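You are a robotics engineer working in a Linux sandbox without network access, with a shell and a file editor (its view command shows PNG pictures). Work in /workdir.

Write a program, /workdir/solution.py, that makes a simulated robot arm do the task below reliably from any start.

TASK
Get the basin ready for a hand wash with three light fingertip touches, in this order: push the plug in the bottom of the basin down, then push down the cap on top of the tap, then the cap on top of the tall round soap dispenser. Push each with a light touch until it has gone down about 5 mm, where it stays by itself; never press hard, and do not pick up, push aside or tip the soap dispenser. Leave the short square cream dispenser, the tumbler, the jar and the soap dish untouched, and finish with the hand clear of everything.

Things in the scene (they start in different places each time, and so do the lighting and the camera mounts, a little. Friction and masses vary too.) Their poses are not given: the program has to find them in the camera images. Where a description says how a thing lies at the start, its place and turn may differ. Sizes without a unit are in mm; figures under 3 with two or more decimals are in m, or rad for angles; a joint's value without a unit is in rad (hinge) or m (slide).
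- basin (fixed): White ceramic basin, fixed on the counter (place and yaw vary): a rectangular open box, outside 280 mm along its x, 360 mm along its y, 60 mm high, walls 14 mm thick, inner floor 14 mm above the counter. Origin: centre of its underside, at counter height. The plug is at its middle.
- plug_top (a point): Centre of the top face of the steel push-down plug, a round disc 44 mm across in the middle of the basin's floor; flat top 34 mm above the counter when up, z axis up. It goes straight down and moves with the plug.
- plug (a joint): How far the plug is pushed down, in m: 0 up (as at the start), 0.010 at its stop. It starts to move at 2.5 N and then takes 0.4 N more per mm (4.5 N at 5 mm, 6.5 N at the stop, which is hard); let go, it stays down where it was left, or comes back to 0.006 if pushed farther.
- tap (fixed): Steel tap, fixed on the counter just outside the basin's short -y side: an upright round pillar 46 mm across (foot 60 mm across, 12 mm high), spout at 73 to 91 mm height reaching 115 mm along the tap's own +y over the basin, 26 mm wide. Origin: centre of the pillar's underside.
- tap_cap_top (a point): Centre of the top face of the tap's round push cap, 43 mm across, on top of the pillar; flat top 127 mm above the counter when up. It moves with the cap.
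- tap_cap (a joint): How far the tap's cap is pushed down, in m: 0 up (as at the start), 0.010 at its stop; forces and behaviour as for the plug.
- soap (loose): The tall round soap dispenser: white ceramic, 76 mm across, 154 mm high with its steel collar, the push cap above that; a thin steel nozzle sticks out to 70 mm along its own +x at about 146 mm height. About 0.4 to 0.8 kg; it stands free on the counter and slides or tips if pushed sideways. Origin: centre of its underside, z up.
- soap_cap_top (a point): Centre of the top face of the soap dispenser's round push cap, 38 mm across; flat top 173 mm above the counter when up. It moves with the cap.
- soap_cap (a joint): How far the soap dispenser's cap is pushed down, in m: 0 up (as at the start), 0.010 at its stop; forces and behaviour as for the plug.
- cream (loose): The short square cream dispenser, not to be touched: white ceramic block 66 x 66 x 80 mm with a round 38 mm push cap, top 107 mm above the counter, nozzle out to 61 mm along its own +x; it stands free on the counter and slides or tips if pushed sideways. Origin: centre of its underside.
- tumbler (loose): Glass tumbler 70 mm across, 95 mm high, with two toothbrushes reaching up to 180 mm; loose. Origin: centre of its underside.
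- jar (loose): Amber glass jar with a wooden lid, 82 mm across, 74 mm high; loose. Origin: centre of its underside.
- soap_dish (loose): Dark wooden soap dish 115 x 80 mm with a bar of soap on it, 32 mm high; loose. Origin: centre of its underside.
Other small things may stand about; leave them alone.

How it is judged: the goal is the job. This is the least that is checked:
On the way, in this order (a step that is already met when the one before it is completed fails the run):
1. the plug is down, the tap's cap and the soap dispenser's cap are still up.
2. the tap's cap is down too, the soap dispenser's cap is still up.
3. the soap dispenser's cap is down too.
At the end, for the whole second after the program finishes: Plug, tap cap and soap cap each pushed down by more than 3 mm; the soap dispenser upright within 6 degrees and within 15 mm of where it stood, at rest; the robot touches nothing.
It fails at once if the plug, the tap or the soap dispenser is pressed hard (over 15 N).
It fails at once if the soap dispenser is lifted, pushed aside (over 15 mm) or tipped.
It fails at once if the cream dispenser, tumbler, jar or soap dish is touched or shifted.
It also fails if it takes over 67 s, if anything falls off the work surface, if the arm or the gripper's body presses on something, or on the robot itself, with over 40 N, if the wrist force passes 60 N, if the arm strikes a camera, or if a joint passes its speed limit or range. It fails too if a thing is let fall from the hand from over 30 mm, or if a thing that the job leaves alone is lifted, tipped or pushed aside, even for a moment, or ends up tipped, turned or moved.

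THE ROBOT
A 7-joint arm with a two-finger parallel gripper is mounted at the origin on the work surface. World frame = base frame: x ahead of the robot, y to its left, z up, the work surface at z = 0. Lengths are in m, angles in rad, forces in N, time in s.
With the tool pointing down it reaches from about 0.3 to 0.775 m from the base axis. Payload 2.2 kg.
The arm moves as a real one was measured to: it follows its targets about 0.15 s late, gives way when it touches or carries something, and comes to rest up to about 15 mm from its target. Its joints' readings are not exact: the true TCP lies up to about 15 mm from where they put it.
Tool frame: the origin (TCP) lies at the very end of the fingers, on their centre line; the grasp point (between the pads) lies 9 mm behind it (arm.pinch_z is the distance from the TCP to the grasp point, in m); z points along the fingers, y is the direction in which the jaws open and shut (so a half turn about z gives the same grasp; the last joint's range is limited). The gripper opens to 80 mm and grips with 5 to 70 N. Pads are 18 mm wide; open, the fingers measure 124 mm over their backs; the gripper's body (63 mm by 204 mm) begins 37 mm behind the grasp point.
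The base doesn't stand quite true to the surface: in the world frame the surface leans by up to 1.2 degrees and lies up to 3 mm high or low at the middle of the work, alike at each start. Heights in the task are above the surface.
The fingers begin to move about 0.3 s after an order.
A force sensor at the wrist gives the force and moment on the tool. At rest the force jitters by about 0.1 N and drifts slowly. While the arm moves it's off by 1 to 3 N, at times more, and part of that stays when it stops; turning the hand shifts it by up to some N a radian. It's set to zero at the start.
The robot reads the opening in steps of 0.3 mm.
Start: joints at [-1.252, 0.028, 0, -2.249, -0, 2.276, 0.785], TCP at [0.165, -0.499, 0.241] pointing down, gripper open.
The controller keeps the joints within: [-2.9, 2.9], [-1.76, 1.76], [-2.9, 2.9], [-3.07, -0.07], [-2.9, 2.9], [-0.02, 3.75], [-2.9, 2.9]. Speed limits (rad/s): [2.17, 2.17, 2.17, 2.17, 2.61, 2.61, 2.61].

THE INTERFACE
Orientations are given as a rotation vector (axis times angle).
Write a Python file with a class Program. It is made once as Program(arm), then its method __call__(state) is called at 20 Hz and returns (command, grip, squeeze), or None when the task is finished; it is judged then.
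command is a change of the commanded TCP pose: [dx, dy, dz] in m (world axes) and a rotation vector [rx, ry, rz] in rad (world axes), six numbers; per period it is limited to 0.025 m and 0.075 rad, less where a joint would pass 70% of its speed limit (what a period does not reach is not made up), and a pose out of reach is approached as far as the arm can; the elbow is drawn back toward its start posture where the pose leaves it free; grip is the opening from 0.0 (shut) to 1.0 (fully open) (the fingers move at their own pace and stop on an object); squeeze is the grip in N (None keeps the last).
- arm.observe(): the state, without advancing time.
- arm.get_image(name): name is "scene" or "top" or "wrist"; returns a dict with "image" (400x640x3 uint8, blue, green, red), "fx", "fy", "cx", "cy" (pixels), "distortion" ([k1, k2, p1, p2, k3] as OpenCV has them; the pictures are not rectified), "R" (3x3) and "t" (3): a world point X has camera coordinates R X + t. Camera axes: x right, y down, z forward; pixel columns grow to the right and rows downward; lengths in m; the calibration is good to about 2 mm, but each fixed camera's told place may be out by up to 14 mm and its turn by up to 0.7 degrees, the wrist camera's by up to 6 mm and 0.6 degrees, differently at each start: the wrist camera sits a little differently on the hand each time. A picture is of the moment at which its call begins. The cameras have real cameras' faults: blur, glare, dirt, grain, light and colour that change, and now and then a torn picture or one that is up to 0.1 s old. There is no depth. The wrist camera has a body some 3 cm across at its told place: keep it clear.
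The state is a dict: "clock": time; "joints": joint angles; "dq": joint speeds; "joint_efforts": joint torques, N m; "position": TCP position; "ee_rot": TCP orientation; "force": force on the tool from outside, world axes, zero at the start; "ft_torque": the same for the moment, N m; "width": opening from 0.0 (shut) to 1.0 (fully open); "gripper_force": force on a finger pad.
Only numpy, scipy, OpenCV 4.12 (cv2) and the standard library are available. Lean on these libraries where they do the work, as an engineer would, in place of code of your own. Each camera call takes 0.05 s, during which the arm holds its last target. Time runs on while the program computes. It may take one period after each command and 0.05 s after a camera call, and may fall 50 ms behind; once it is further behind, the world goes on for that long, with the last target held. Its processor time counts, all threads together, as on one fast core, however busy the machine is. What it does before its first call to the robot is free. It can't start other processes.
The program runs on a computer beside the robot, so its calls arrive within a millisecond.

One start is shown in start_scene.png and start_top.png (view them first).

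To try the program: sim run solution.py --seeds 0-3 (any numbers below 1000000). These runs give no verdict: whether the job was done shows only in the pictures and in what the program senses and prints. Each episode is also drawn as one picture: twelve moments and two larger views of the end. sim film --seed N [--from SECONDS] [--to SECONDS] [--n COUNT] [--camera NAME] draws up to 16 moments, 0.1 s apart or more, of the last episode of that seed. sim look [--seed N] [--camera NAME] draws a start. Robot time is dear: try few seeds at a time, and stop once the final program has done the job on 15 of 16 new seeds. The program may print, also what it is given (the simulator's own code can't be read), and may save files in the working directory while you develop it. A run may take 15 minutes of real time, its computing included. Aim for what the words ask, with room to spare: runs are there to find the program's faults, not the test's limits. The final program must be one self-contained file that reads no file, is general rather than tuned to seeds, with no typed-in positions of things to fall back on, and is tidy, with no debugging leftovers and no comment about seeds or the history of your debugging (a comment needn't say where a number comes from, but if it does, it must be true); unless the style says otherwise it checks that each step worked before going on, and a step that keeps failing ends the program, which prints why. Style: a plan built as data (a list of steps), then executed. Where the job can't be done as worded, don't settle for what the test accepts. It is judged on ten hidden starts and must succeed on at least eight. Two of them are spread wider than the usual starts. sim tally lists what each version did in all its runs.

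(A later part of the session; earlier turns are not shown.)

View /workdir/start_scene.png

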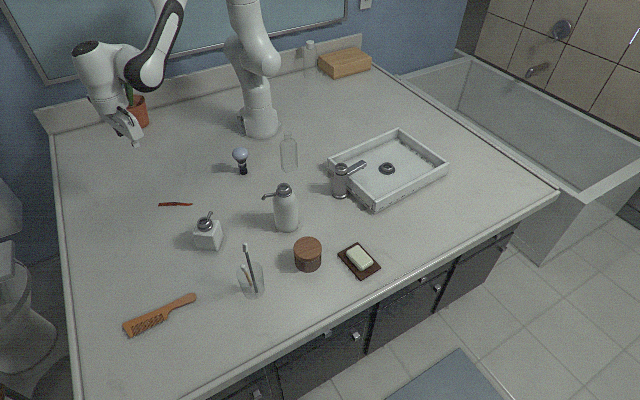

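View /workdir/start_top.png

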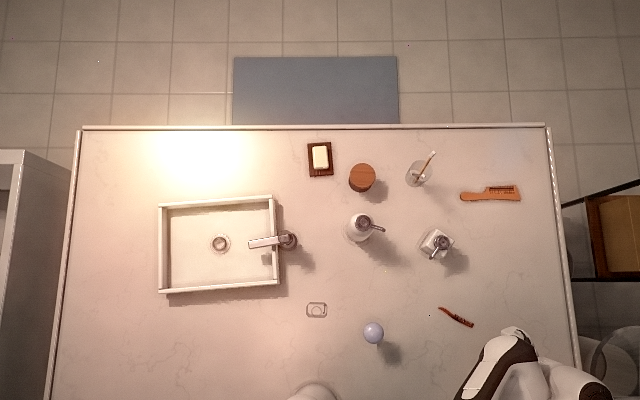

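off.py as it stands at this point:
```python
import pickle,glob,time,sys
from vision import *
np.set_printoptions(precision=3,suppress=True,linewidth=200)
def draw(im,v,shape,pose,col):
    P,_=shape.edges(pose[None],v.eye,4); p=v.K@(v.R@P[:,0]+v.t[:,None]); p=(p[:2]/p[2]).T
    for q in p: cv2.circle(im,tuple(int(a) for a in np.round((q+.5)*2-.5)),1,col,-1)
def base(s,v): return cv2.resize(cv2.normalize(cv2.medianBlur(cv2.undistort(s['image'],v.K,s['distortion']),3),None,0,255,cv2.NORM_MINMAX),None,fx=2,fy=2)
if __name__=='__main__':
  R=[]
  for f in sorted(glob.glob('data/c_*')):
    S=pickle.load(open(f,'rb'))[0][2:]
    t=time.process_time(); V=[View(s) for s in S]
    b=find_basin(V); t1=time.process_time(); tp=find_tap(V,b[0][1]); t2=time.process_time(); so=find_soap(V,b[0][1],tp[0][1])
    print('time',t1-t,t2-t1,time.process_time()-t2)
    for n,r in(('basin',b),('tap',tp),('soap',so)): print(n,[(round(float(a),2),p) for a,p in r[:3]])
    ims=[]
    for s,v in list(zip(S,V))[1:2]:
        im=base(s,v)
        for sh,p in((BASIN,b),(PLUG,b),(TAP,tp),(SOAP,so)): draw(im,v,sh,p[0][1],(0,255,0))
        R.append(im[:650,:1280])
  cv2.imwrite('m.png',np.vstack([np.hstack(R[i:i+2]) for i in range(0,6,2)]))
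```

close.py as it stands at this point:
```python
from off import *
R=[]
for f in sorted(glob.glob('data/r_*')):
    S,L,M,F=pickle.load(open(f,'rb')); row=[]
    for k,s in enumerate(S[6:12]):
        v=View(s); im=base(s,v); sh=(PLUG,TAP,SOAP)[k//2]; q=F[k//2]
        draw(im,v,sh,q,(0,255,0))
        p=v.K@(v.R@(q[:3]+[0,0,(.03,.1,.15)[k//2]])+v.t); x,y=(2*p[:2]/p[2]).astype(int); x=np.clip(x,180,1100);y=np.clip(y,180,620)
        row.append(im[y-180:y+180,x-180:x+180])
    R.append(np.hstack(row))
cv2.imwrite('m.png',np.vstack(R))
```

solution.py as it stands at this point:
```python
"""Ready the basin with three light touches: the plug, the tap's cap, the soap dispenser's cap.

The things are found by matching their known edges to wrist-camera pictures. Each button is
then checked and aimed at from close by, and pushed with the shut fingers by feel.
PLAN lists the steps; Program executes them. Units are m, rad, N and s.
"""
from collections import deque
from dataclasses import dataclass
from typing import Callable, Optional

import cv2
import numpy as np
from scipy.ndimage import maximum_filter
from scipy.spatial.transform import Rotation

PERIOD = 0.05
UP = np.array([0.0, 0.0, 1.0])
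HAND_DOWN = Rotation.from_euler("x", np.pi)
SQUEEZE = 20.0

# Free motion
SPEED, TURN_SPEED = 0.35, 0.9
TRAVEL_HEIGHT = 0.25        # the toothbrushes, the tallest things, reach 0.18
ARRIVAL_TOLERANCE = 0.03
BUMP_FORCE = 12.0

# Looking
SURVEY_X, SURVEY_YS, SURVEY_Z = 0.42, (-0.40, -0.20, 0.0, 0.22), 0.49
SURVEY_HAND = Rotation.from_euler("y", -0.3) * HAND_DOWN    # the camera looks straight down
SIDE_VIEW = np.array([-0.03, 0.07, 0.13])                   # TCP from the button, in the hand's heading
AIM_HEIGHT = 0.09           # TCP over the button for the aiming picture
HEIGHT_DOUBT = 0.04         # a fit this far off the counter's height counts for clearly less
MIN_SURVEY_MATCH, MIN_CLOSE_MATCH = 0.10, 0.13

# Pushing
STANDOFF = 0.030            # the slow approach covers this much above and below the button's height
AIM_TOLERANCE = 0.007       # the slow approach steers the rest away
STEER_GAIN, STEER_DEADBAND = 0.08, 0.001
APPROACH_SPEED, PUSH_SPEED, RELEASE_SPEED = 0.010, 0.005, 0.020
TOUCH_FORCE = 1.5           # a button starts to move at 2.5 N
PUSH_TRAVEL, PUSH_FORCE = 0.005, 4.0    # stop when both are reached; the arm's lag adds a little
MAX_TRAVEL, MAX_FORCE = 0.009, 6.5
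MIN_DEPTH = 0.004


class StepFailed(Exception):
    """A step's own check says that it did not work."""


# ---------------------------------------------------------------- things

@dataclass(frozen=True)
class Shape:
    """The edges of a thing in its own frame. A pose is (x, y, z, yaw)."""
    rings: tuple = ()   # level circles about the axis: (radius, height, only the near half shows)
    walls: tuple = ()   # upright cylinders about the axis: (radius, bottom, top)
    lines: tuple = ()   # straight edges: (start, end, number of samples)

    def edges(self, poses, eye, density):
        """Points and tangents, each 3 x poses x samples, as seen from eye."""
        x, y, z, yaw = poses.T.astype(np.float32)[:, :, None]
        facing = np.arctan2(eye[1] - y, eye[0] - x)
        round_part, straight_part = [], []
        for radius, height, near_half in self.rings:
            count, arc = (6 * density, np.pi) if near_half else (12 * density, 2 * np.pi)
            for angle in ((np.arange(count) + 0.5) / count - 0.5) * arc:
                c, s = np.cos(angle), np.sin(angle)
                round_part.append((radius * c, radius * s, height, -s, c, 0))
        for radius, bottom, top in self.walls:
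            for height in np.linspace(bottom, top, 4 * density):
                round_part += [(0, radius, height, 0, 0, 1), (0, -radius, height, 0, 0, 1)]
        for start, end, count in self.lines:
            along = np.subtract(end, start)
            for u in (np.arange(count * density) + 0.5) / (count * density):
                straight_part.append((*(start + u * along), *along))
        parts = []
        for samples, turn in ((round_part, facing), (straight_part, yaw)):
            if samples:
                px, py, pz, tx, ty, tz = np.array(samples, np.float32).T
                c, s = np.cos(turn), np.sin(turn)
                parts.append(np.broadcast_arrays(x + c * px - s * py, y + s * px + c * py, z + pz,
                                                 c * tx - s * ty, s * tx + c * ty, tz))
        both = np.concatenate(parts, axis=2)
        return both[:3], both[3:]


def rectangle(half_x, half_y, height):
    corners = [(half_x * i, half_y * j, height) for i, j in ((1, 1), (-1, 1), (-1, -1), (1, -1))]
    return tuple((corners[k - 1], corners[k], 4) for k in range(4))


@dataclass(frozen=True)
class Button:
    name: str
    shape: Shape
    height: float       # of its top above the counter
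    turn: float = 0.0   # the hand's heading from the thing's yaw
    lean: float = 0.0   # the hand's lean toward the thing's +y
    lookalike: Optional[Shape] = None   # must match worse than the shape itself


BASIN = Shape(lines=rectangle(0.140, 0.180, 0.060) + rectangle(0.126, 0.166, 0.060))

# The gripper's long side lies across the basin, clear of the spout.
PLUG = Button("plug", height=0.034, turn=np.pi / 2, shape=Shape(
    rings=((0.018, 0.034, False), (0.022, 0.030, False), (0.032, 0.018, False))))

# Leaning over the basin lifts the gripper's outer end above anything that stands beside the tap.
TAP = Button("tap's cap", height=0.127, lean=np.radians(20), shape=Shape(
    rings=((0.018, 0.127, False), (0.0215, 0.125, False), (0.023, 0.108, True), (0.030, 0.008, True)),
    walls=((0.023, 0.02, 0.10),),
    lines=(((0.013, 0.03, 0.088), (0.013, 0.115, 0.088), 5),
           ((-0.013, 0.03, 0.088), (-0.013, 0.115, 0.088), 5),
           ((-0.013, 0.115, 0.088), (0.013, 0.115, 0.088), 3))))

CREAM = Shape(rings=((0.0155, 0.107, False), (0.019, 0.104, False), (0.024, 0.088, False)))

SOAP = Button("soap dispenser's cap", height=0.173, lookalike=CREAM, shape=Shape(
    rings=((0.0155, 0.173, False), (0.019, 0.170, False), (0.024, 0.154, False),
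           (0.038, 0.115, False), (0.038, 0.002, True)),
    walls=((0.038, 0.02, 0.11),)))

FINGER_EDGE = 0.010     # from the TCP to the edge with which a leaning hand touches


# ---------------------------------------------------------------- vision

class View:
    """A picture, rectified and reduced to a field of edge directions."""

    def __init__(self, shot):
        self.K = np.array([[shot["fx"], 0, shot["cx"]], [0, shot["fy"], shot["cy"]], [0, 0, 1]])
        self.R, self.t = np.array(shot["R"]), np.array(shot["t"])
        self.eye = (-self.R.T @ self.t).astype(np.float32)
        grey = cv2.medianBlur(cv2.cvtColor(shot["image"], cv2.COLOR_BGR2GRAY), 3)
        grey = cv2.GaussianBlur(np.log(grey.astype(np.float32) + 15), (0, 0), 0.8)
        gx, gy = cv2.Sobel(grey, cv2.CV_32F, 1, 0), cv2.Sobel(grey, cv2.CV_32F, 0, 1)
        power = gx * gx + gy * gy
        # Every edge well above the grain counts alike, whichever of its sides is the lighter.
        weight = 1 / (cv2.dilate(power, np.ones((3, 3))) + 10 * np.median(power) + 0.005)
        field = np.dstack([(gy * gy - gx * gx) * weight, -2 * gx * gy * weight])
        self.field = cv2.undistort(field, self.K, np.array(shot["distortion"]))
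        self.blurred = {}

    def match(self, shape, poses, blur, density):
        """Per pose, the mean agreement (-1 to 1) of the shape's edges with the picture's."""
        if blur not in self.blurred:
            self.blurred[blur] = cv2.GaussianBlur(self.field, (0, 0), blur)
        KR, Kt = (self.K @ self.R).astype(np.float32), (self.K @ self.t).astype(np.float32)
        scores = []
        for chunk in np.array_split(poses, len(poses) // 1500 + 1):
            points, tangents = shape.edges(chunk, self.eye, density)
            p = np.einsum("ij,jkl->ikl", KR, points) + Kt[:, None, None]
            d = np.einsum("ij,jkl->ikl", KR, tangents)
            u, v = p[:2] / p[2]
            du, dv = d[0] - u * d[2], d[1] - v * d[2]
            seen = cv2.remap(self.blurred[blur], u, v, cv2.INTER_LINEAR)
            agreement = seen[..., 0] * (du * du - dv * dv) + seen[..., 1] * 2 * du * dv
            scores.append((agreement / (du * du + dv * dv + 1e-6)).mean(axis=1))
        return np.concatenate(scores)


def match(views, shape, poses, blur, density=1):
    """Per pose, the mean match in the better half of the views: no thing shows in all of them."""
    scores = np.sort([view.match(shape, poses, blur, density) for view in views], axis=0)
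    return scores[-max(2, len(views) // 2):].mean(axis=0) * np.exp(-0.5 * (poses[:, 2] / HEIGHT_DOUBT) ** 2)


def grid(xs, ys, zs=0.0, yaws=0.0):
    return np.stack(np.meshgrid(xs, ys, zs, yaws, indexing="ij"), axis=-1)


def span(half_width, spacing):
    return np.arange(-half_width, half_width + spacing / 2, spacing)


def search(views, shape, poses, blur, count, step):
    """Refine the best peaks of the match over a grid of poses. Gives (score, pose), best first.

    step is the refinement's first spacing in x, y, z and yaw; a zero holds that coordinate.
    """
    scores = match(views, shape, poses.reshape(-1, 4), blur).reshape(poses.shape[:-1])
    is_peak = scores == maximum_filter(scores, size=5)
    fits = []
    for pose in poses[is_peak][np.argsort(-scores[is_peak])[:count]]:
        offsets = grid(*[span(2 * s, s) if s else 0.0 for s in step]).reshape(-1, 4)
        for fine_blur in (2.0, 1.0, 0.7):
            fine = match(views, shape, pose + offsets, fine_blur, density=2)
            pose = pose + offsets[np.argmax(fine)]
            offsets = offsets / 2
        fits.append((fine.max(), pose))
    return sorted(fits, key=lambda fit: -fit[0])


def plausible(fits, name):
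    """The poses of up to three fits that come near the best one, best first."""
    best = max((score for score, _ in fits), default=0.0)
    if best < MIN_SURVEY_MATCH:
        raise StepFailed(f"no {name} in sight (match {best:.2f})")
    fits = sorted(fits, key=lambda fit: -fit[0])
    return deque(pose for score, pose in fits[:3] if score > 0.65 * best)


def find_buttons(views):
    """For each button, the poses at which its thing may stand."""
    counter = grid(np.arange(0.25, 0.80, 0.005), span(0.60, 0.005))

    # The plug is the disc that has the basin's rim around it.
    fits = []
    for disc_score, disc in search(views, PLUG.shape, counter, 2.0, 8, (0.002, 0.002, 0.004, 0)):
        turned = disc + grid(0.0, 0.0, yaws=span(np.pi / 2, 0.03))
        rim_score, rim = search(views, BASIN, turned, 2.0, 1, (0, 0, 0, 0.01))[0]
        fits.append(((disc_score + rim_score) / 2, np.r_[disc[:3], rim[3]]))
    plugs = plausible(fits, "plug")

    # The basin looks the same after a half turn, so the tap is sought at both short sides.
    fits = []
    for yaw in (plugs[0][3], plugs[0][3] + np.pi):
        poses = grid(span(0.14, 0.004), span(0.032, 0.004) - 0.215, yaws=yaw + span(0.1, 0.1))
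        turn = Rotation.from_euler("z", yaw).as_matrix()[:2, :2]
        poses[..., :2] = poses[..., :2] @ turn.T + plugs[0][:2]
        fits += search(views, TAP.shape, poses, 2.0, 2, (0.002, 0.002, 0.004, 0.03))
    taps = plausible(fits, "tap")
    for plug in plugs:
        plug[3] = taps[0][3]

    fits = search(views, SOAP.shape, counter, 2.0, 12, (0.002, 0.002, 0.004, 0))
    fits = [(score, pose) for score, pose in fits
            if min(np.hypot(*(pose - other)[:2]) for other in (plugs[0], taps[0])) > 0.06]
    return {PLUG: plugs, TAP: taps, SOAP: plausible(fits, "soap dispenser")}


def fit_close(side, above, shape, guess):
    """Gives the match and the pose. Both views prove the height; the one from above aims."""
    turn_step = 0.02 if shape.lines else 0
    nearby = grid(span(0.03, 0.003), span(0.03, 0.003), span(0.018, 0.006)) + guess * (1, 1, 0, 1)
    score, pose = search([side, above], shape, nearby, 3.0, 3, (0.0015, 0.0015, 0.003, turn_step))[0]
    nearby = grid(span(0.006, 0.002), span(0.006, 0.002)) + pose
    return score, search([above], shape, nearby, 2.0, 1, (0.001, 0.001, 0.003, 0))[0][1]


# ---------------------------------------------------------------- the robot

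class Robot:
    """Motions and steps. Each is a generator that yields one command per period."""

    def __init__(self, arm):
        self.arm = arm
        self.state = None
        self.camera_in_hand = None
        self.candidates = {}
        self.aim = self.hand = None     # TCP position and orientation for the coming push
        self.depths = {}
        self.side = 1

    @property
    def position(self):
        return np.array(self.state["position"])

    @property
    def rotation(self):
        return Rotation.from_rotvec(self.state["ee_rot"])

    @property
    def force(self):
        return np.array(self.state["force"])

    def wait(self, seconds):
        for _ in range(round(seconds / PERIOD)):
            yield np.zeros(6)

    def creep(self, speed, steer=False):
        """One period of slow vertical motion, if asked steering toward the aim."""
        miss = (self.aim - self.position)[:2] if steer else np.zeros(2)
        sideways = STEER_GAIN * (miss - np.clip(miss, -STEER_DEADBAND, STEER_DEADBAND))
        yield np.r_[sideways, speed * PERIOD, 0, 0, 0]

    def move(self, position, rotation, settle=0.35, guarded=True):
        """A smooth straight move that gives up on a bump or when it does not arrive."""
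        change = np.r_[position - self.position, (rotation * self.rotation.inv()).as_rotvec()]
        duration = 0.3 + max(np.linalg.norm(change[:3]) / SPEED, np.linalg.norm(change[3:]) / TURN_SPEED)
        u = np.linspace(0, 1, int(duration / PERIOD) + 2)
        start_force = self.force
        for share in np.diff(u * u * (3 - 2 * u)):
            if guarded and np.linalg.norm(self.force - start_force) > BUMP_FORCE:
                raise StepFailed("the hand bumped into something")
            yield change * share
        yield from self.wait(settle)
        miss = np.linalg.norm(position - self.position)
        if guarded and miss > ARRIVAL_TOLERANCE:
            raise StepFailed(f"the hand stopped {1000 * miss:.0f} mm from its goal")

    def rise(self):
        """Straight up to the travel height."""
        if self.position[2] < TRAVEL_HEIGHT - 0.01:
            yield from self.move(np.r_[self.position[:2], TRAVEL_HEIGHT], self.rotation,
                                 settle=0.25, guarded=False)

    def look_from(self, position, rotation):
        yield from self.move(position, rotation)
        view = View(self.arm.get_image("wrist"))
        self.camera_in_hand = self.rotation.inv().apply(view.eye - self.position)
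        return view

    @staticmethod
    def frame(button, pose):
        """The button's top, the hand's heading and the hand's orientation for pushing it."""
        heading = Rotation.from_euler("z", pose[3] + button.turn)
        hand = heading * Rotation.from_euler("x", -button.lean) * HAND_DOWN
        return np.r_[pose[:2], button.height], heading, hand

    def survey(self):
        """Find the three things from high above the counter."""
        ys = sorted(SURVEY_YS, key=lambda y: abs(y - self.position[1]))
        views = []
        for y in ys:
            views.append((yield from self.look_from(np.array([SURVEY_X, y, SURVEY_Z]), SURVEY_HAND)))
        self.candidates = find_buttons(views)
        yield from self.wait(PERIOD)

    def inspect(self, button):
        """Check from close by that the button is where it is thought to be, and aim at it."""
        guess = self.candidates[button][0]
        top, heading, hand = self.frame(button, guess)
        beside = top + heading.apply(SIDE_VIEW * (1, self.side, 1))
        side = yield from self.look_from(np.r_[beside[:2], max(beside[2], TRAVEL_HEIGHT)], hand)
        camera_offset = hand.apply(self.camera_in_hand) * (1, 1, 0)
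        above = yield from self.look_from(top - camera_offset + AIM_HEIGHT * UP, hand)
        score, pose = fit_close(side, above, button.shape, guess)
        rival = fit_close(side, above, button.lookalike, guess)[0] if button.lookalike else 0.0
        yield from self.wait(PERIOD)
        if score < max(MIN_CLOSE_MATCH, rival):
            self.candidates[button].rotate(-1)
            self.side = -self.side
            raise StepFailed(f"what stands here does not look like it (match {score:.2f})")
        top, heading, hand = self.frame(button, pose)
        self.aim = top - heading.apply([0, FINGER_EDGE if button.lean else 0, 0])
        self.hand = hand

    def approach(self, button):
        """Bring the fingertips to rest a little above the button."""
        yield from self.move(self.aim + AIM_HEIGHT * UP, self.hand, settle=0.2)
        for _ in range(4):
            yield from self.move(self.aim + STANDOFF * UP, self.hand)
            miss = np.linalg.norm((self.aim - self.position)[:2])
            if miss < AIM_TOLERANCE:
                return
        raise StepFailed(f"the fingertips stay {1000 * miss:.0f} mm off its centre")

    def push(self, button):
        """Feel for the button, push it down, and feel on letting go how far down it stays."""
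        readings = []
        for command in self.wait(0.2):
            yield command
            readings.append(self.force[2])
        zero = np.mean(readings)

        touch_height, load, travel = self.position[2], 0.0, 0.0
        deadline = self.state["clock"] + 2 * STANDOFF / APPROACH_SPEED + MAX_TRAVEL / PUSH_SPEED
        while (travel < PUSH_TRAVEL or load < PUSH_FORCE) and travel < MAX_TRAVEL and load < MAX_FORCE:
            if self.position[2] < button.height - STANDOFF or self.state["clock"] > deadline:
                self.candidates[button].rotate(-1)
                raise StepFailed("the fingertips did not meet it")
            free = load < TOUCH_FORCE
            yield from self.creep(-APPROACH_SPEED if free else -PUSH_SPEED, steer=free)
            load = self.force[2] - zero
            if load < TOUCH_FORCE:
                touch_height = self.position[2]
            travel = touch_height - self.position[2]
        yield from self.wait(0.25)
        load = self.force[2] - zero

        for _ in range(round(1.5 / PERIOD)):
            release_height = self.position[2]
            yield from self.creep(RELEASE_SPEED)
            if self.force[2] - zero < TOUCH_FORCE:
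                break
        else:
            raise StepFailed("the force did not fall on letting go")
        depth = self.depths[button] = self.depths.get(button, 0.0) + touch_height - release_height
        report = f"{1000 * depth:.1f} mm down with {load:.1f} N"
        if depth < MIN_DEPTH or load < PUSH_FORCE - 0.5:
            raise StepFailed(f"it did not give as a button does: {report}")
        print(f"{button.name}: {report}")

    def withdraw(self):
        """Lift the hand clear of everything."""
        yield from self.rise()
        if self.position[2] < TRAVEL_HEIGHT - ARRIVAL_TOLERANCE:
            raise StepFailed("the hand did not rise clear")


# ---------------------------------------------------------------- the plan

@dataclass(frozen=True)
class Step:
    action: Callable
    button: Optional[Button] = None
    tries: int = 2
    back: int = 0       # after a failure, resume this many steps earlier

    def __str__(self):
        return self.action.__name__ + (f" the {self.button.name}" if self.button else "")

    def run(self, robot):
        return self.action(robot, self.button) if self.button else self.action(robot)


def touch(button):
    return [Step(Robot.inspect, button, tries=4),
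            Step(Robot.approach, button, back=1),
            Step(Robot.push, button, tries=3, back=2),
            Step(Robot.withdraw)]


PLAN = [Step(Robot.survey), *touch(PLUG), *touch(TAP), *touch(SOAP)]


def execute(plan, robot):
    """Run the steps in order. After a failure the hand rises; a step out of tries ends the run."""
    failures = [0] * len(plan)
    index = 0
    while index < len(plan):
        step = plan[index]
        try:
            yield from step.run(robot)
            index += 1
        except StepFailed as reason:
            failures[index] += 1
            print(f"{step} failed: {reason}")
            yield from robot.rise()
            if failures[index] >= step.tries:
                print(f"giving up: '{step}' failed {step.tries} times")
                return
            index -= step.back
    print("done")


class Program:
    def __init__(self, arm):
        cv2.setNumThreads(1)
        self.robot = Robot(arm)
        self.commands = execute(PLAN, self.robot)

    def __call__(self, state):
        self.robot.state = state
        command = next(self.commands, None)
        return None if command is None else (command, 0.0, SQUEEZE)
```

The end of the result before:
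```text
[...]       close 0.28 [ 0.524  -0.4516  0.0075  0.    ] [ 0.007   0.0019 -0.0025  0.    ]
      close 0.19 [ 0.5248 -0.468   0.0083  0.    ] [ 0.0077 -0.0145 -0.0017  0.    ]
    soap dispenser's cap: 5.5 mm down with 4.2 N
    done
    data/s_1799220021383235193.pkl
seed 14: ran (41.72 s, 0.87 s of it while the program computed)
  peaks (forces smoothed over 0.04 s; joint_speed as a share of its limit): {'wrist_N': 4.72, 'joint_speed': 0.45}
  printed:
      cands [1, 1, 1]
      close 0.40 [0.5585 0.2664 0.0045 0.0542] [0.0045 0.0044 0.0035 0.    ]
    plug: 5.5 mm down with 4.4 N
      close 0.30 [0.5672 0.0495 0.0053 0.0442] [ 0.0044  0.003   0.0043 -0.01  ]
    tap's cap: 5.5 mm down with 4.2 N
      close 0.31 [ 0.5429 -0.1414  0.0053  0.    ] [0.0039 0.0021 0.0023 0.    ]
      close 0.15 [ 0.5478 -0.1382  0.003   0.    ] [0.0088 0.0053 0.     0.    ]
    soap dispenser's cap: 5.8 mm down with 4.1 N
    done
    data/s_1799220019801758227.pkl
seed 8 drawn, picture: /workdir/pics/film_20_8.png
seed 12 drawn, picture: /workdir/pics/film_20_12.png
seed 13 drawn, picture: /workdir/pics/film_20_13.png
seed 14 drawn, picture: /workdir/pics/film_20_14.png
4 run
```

```bash
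cd /workdir; cat > close.py <<'E'
import pickle,glob,sys
from solution import *
from off import draw,base
R=[]
for f in sorted(glob.glob('data/s_*'))[int(sys.argv[1]):][:8]:
    S,L,F=pickle.load(open(f,'rb')); row=[]
    last={k:(i,r) for k,i,g,r in F}
    for k in range(3):
      i,(sc,q)=last[k]
      for s in S[i:i+2]:
        v=View(s); im=base(s,v); B=(PLUG,TAP,SOAP)[k]
        draw(im,v,B.shape,q,(0,255,0))
        p=v.K@(v.R@(q[:3]+[0,0,B.height])+v.t); x,y=(2*p[:2]/p[2]).astype(int); x=np.clip(x,150,1130);y=np.clip(y,150,650)
        row.append(im[y-150:y+150,x-150:x+150])
    R.append(np.hstack(row))
cv2.imwrite('m.png',np.vstack(R))
E
python3 close.py -6; sim film --seed 13 --from 12 --to 42 --n 16 --camera wrist
```

View /workdir/m.png

View /workdir/pics/film_20_13.png

```text
picture: /workdir/pics/part_0_13.png
```

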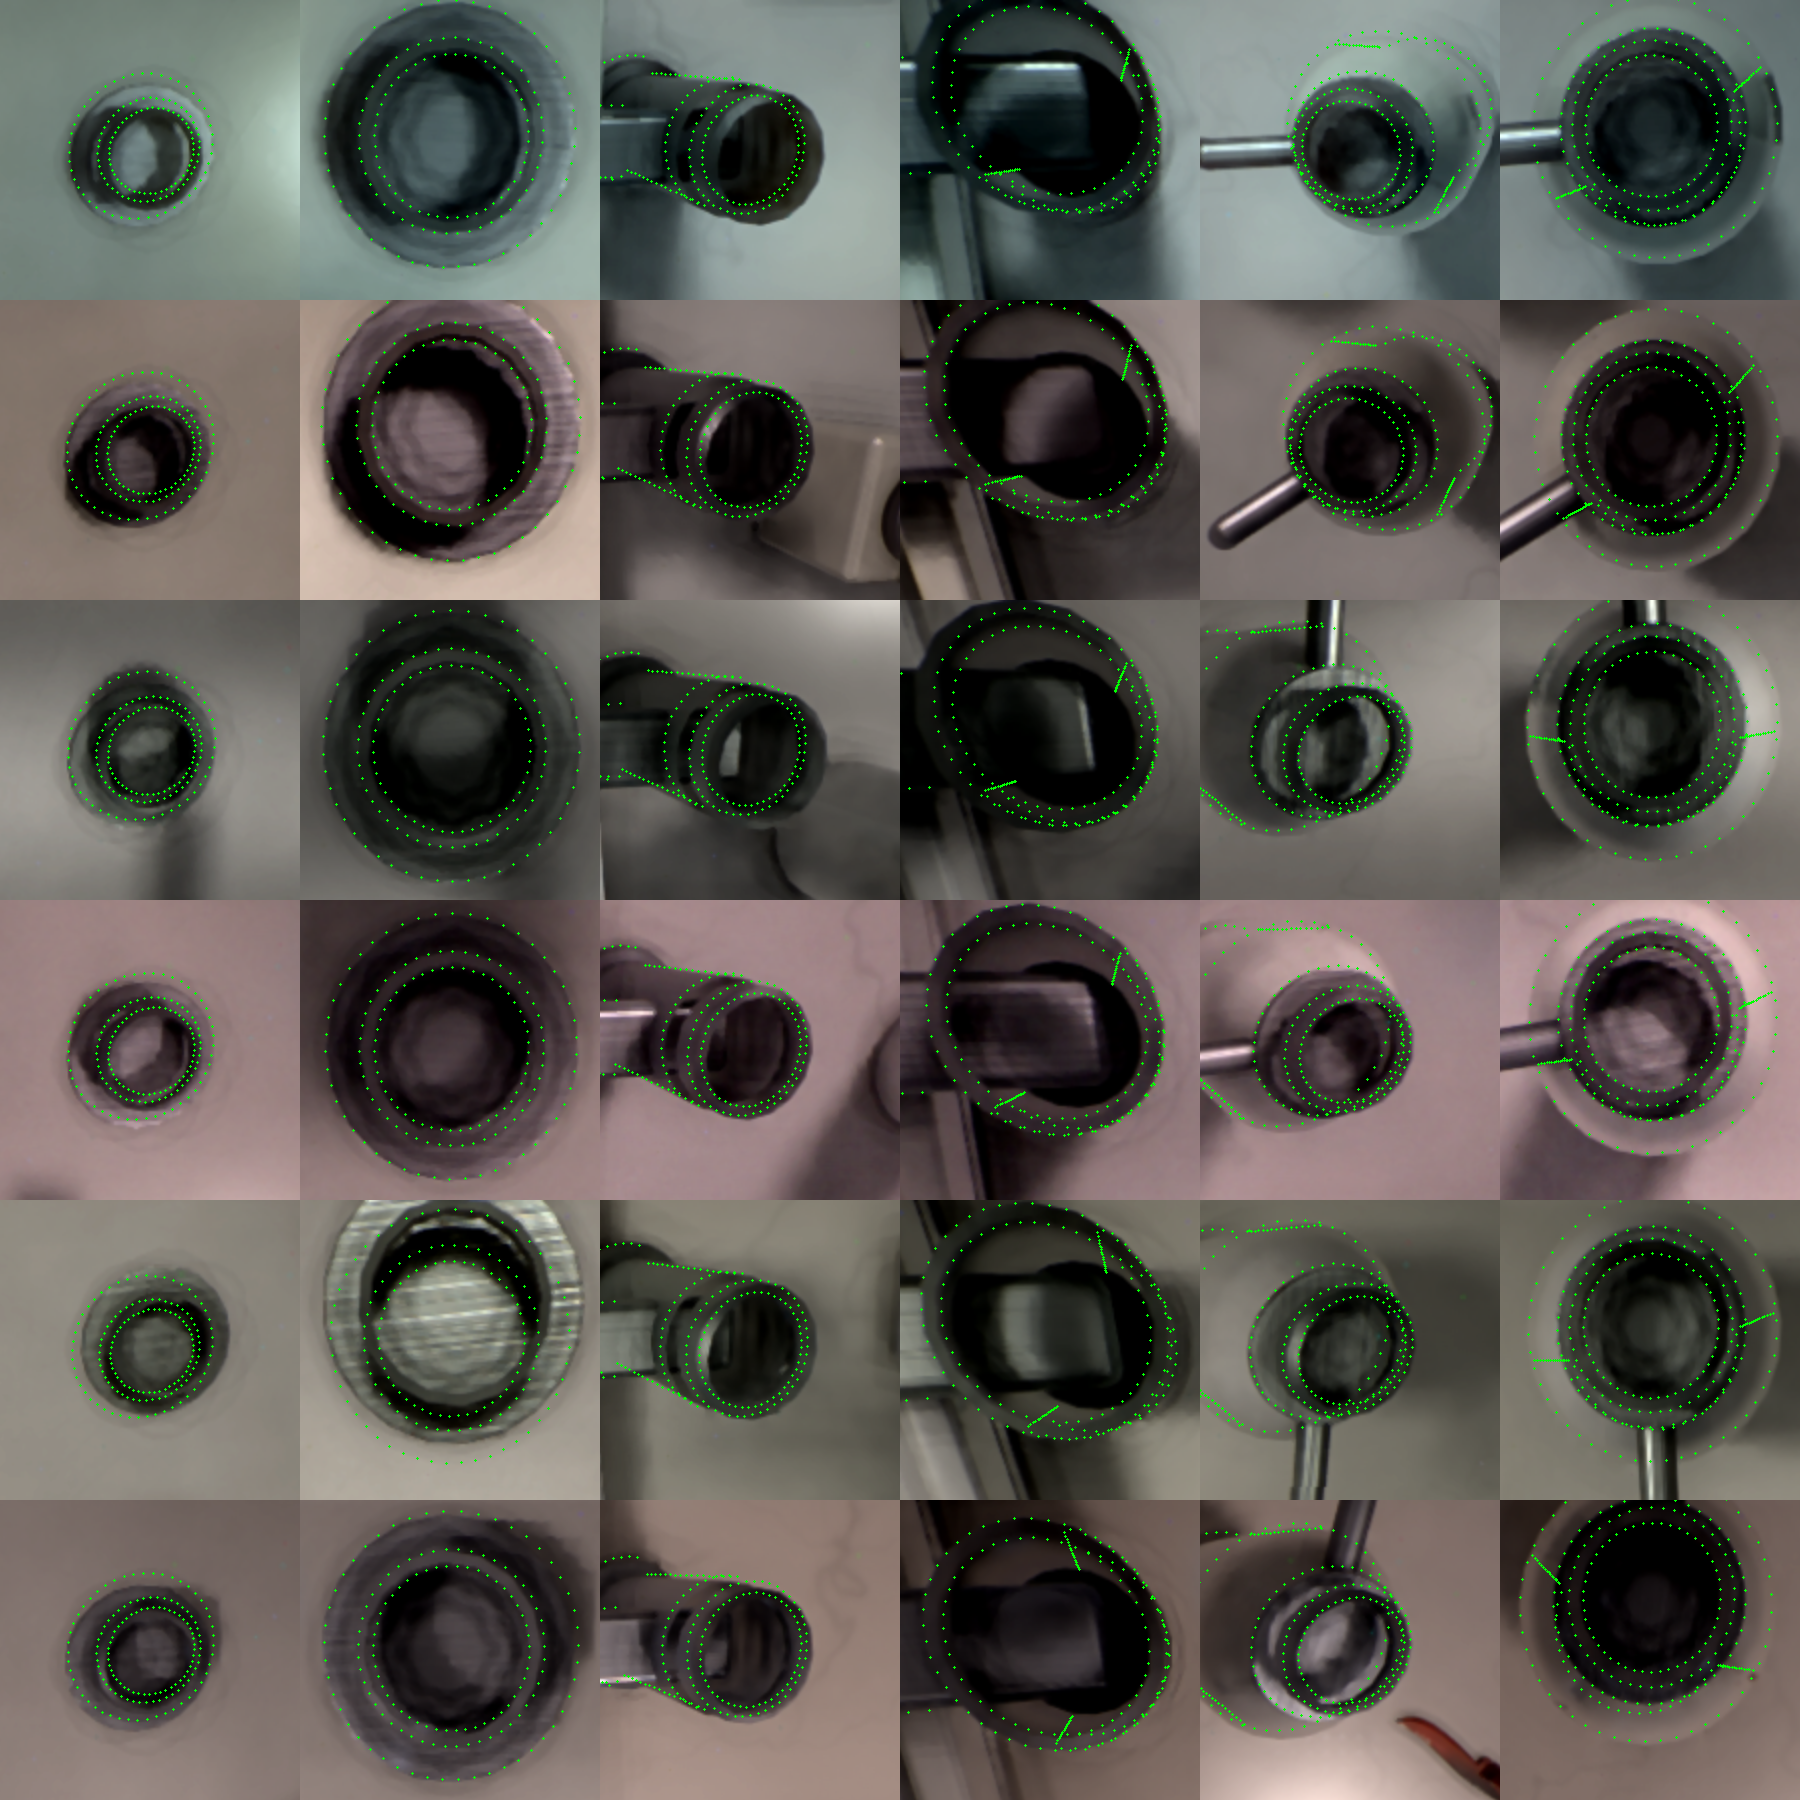

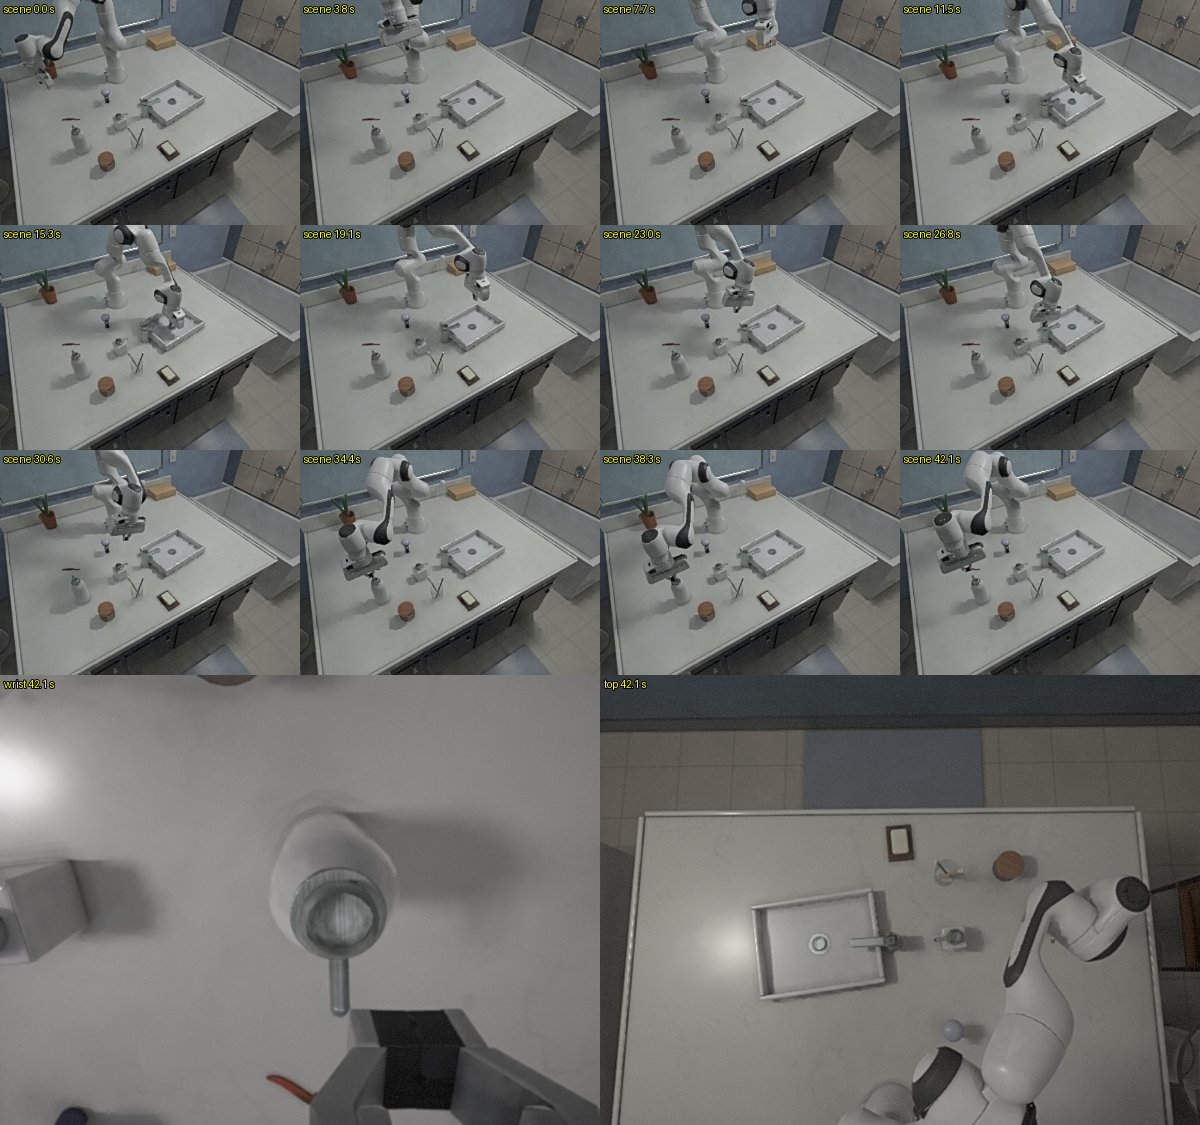

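View /workdir/pics/part_0_13.png

```bash
cd /workdir; cat > cont.py <<'E'
import pickle,glob,sys,numpy as np
from scipy.spatial.transform import Rotation as Ro
np.set_printoptions(precision=1,suppress=True,linewidth=200)
for f in sorted(glob.glob('data/s_*'))[int(sys.argv[1]):]:
    S,L,F=pickle.load(open(f,'rb')); last={k:r[1] for k,i,g,r in F}
    cz=np.array([np.nan if s['cmd'] is None else s['cmd'][2]*20 for s in L]); Fo=np.array([s['force'] for s in L]); P=np.array([s['position'] for s in L])
    ap=np.isclose(cz,-.01,atol=1e-9); pu=np.isclose(cz,-.005,atol=1e-9); re=np.isclose(cz,.02,atol=1e-9)
    st=[i for i in range(1,len(L)) if ap[i] and not ap[i-1] and not pu[i-1]]
    for k,i in enumerate(st[:3]):
        c=i+np.argmax(pu[i:]); r=i+np.argmax(re[i:]); f0=Fo[i-3:i+1].mean(0)
        print(k,'t%.1f'%L[c]['clock'],'off',(P[c,:2]-last[k][:2])*1e3,'z %.1f'%((P[c,2]-(.034,.127,.173)[k])*1e3),'free %.2f'%np.abs(Fo[i:c-3,2]-f0[2]).max(),'lat %.1f'%np.linalg.norm((Fo[c:r+15]-f0)[:,:2],axis=1).max(),end=' | ')
    print()
E
python3 cont.py -6
```

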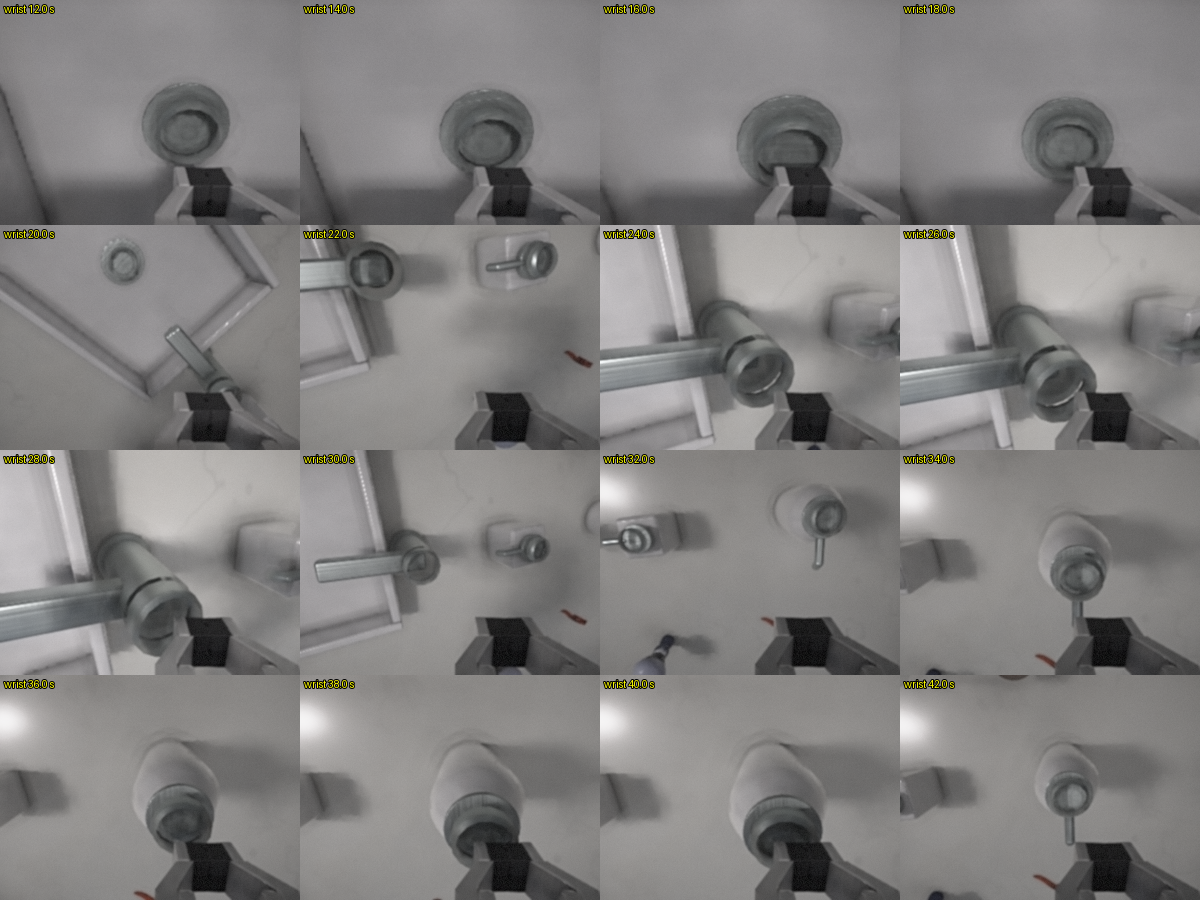

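```text
0 t16.4 off [-1.3 -1.2] z 7.4 free 0.34 lat 2.4 | 1 t27.7 off [  0.1 -11. ] z 11.9 free 0.32 lat 2.2 | 2 t40.5 off [ 0.  -1.1] z 5.6 free 0.40 lat 1.3 | 
0 t16.3 off [-1.  -0.7] z 6.0 free 0.41 lat 2.5 | 1 t27.7 off [ -0.4 -10.9] z 10.4 free 0.47 lat 2.1 | 2 t40.3 off [-0.3 -0.7] z 6.8 free 0.41 lat 1.4 | 
0 t15.1 off [-1. -1.] z 7.1 free 0.42 lat 3.0 | 1 t26.6 off [-0.1 -9.4] z 10.5 free 0.43 lat 1.4 | 2 t36.8 off [ 0.9 -0.5] z 5.5 free 0.28 lat 1.6 | 
0 t15.5 off [-0.9 -1.1] z 7.3 free 0.34 lat 3.1 | 1 t27.0 off [ -0.8 -10.5] z 11.2 free 0.54 lat 1.9 | 2 t37.2 off [ 0.9 -0.2] z 5.7 free 0.50 lat 1.2 | 
0 t15.3 off [-1.  -0.9] z 6.6 free 0.36 lat 2.9 | 1 t26.8 off [ 0.1 -9.7] z 10.3 free 0.30 lat 2.0 | 2 t37.5 off [-0.8 -1.1] z 6.9 free 0.38 lat 1.1 | 
0 t16.8 off [-0.9 -1. ] z 7.7 free 0.32 lat 2.9 | 1 t28.0 off [ 2.9 -9.7] z 12.1 free 0.22 lat 2.2 | 2 t39.1 off [ 0.7 -1. ] z 6.0 free 0.35 lat 1.2 |
```

```bash
cd /workdir; cat > fing.py <<'E'
import pickle,glob,sys
from solution import *
from off import draw,base
np.set_printoptions(precision=4,suppress=True)
R=[]
for f in sorted(glob.glob('data/s_*'))[-6:]+sorted(glob.glob('data/c_*')):
    D=pickle.load(open(f,'rb')); S=[s for s in D[0] if s['name']=='wrist']
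    s=S[3]; v=View(s); im=base(s,v)
    st=min(D[1],key=lambda x:np.linalg.norm(x['position']+Rotation.from_rotvec(x['ee_rot']).apply([.0648,-.023,-.0927])-v.eye))
    H=Rotation.from_rotvec(st['ee_rot']); print(H.inv().apply(v.eye-st['position']),st['width'])
    for q in [(0,0,0),(.009,0,0),(.009,.01,0),(.009,-.01,0),(.009,0,-.018),(.009,.01,-.018),(.009,-.01,-.018)]:
        p=v.K@(v.R@(st['position']+H.apply(q))+v.t); cv2.circle(im,tuple(int(a) for a in 2*p[:2]/p[2]),3,(0,255,0),-1)
    R.append((255*(im[540:,600:1100]/255)**.6).astype('u1'))
cv2.imwrite('m.png',np.vstack([np.hstack(R[i:i+3]) for i in range(0,12,3)]))
E
python3 fing.py
```

View /workdir/m.png

```text
[ 0.0648 -0.0231 -0.0927] 0.003975155279503106
[ 0.0648 -0.0231 -0.0927] 0.003975155279503106
[ 0.0648 -0.0231 -0.0927] 0.003975155279503106
[ 0.0648 -0.0231 -0.0927] 0.003975155279503106
[ 0.0648 -0.0231 -0.0927] 0.003975155279503106
[ 0.0648 -0.023  -0.0927] 0.003975155279503106
[ 0.0648 -0.0231 -0.0927] 0.003975155279503106
[ 0.0648 -0.0231 -0.0927] 0.003975155279503106
[ 0.0648 -0.0231 -0.0927] 0.003975155279503106
[ 0.0648 -0.0231 -0.0927] 0.003975155279503106
[ 0.0648 -0.023  -0.0927] 0.003975155279503106
[ 0.0648 -0.0231 -0.0927] 0.003975155279503106
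```

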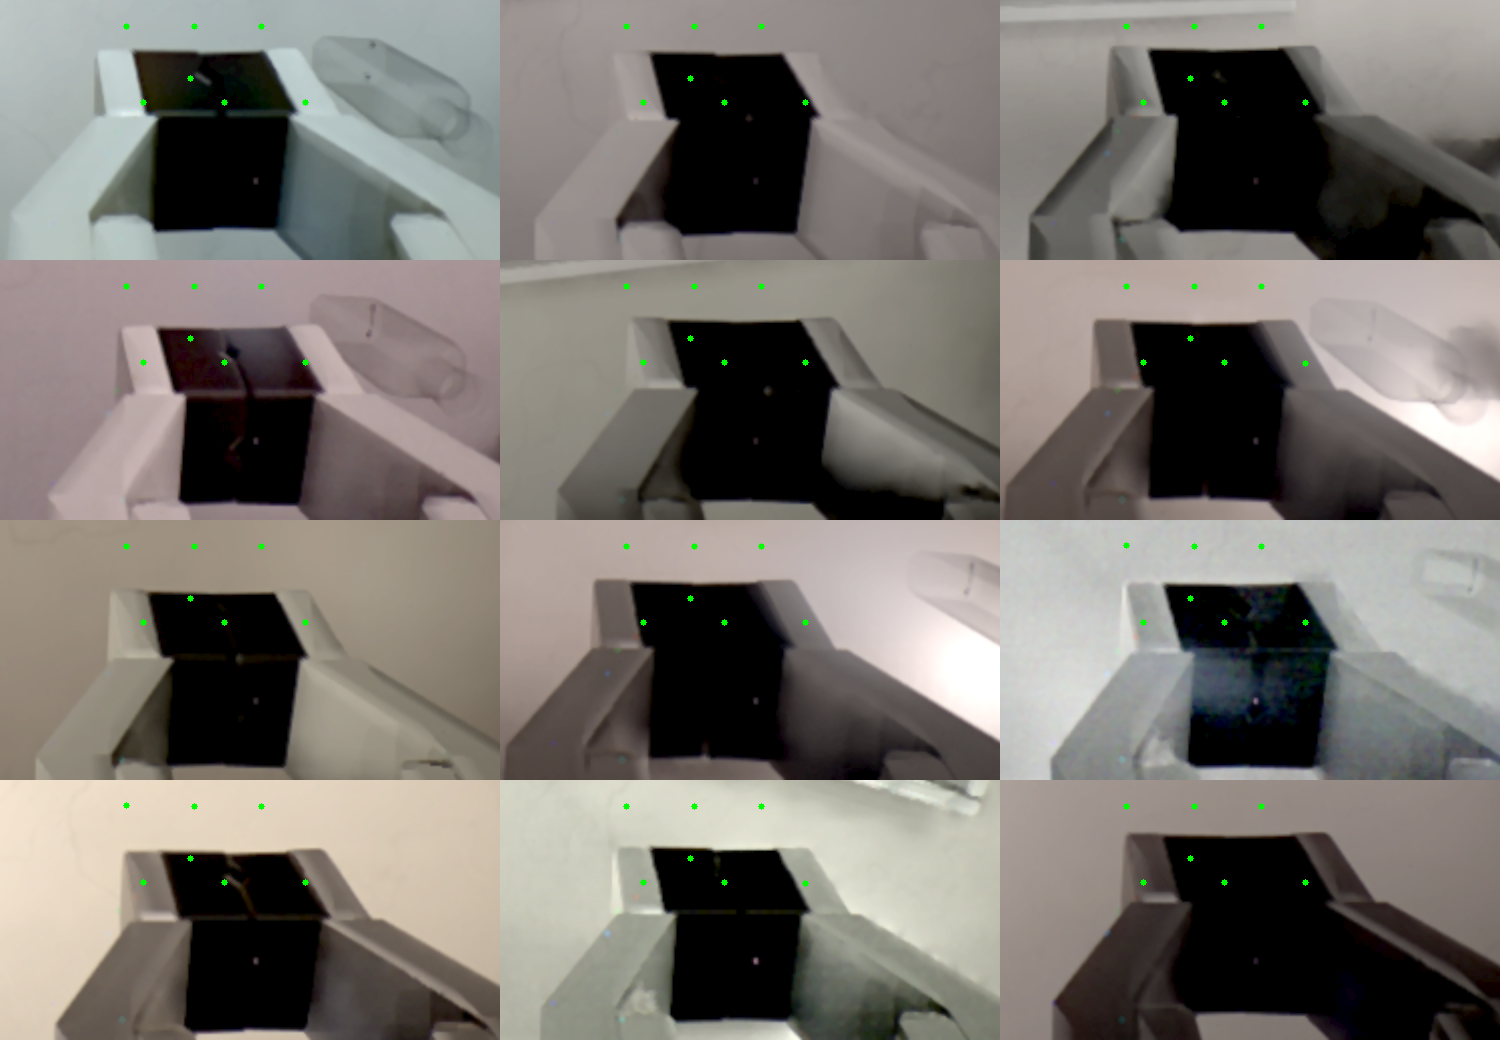

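```bash
cd /workdir; python3 - <<'E'
s=open('solution.py').read()
def R(a,b):
    global s
    assert s.count(a)==1,a
    s=s.replace(a,b)
R("SURVEY_X, SURVEY_YS, SURVEY_Z = 0.42, (-0.40, -0.20, 0.0, 0.22), 0.49","SURVEY_STOPS = np.array([(0.42, -0.40, 0.49), (0.42, -0.20, 0.49), (0.45, 0.0, 0.49), (0.46, 0.22, 0.49)])")
R('''        ys = sorted(SURVEY_YS, key=lambda y: abs(y - self.position[1]))
        views = []
        for y in ys:
            views.append((yield from self.look_from(np.array([SURVEY_X, y, SURVEY_Z]), SURVEY_HAND)))
''','''        views = []
        for stop in sorted(SURVEY_STOPS, key=lambda stop: np.linalg.norm(stop - self.position)):
            views.append((yield from self.look_from(stop, SURVEY_HAND)))
''')
R('''    nearby = grid(span(0.006, 0.002), span(0.006, 0.002)) + pose
    return score, search([above], shape, nearby, 2.0, 1, (0.001, 0.001, 0.003, 0))[0][1]''','''    nearby = grid(span(0.009, 0.001), span(0.009, 0.001), span(0.008, 0.008)) + pose
    return score, search([above], shape, nearby, 2.0, 3, (0.001, 0.001, 0.003, 0))[0][1]''')
R("        camera_offset = hand.apply(self.camera_in_hand) * (1, 1, 0)\n","        # With the camera nearly straight above the button, a wrong height hardly shifts the aim.\n        camera_offset = hand.apply(self.camera_in_hand) * (0.8, 0.8, 0)\n")
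R("        self.side = 1\n","        self.inspections = Counter()\n")
R("            self.side = -self.side\n","")
R("        beside = top + heading.apply(SIDE_VIEW * (1, self.side, 1))\n","        mirror = (-1) ** self.inspections[button]   # a new try looks from the other side\n        self.inspections[button] += 1\n        beside = top + heading.apply(SIDE_VIEW * (1, mirror, 1))\n")
R("import deque","import Counter, deque")
R("        self.depths = {}\n","        self.depths = Counter()\n")
R("        depth = self.depths[button] = self.depths.get(button, 0.0) + touch_height - release_height\n","        self.depths[button] += touch_height - release_height\n        depth = self.depths[button]\n")
R('"""Per pose, the mean match in the better half of the views: no thing shows in all of them."""','"""Per pose, the mean match in its two best views, as a thing need not show in the others."""')
R("scores[-max(2, len(views) // 2):]","scores[-2:]")
R("# Pushing\n","# Pushing\nFINGER_EDGE = 0.010         # a leaning hand touches with a finger's edge, so the TCP aims this far aside\n")
R("\nFINGER_EDGE = 0.010     # from the TCP to the edge with which a leaning hand touches\n","")
R("CREAM = Shape(","# The cream dispenser has the same cap and collar as the soap dispenser, but lower.\nCREAM = Shape(")
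open('solution.py','w').write(s)
E
python3 - <<'E'
import pickle,glob,time
from solution import *
np.set_printoptions(precision=1,suppress=True)
for f in sorted(glob.glob('data/s_*'))[-6:]:
    S,L,F=pickle.load(open(f,'rb')); last={k:(i,g,r) for k,i,g,r in F}
    for k in range(3):
        i,g,r=last[k]; print((fit_close(*[View(s) for s in S[i:i+2]],(PLUG,TAP,SOAP)[k].shape,g)[1]-r[1])[:2]*1e3,end=' ')
    print()
E
sim run solution.py --seeds 100-107 | grep -v printed
```

```text
[0. 0.] [ 0. -0.] [-0.3  0. ] 
[0. 0.] [0. 0.] [0. 0.] 
[1.5 1.5] [ 0. -0.] [ 0. -0.] 
[0. 0.] [ 1.5 -1.5] [0. 0.] 
[0.3 7. ] [ 3.  -0.8] [0.5 1.5] 
[0. 0.] [0. 0.] [0. 0.] 
seed 100: ran (40.8 s, 0.75 s of it while the program computed)
  peaks (forces smoothed over 0.04 s; joint_speed as a share of its limit): {'wrist_N': 4.49, 'joint_speed': 0.46}
    plug: 5.6 mm down with 4.4 N
    tap's cap: 5.4 mm down with 4.4 N
    soap dispenser's cap: 5.7 mm down with 4.2 N
    done
seed 101: ran (42.16 s, 1.21 s of it while the program computed)
  peaks (forces smoothed over 0.04 s; joint_speed as a share of its limit): {'wrist_N': 4.52, 'joint_speed': 0.43}
    plug: 5.6 mm down with 4.4 N
    tap's cap: 5.5 mm down with 4.0 N
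    soap dispenser's cap: 5.6 mm down with 4.3 N
    done
seed 102: ran (41.33 s, 1.07 s of it while the program computed)
  peaks (forces smoothed over 0.04 s; joint_speed as a share of its limit): {'wrist_N': 4.68, 'joint_speed': 0.57}
    plug: 5.9 mm down with 4.5 N
    tap's cap: 5.7 mm down with 4.5 N
    soap dispenser's cap: 5.6 mm down with 4.5 N
    done
seed 103: ran (42.58 s, 0.78 s of it while the program computed)
  peaks (forces smoothed over 0.04 s; joint_speed as a share of its limit): {'wrist_N': 4.49, 'joint_speed': 0.45}
    plug: 5.6 mm down with 4.4 N
    tap's cap: 5.5 mm down with 4.3 N
    soap dispenser's cap: 5.6 mm down with 4.2 N
    done
seed 104: ran (42.47 s, 0.97 s of it while the program computed)
  peaks (forces smoothed over 0.04 s; joint_speed as a share of its limit): {'wrist_N': 4.59, 'joint_speed': 0.46}
    plug: 5.6 mm down with 4.5 N
    tap's cap: 5.6 mm down with 4.1 N
    soap dispenser's cap: 5.7 mm down with 4.1 N
    done
seed 105: ran (41.49 s, 1.04 s of it while the program computed)
  peaks (forces smoothed over 0.04 s; joint_speed as a share of its limit): {'wrist_N': 4.5, 'joint_speed': 0.44}
    plug: 5.6 mm down with 4.5 N
    tap's cap: 5.6 mm down with 4.2 N
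    soap dispenser's cap: 5.6 mm down with 4.3 N
    done
seed 106: ran (42.29 s, 1.04 s of it while the program computed)
  peaks (forces smoothed over 0.04 s; joint_speed as a share of its limit): {'wrist_N': 4.46, 'joint_speed': 0.47}
    plug: 5.6 mm down with 4.3 N
    tap's cap: 5.6 mm down with 4.4 N
    soap dispenser's cap: 5.6 mm down with 4.2 N
    done
seed 107: ran (40.87 s, 0.92 s of it while the program computed)
  peaks (forces smoothed over 0.04 s; joint_speed as a share of its limit): {'wrist_N': 4.55, 'joint_speed': 0.56}
    plug: 5.6 mm down with 4.2 N
    tap's cap: 5.6 mm down with 4.1 N
    soap dispenser's cap: 5.6 mm down with 4.2 N
    done
seed 100 drawn, picture: /workdir/pics/film_28_100.png
seed 101 drawn, picture: /workdir/pics/film_28_101.png
seed 102 drawn, picture: /workdir/pics/film_28_102.png
seed 103 drawn, picture: /workdir/pics/film_28_103.png
seed 104 drawn, picture: /workdir/pics/film_28_104.png
seed 105 drawn, picture: /workdir/pics/film_28_105.png
seed 106 drawn, picture: /workdir/pics/film_28_106.png
seed 107 drawn, picture: /workdir/pics/film_28_107.png
8 run
```

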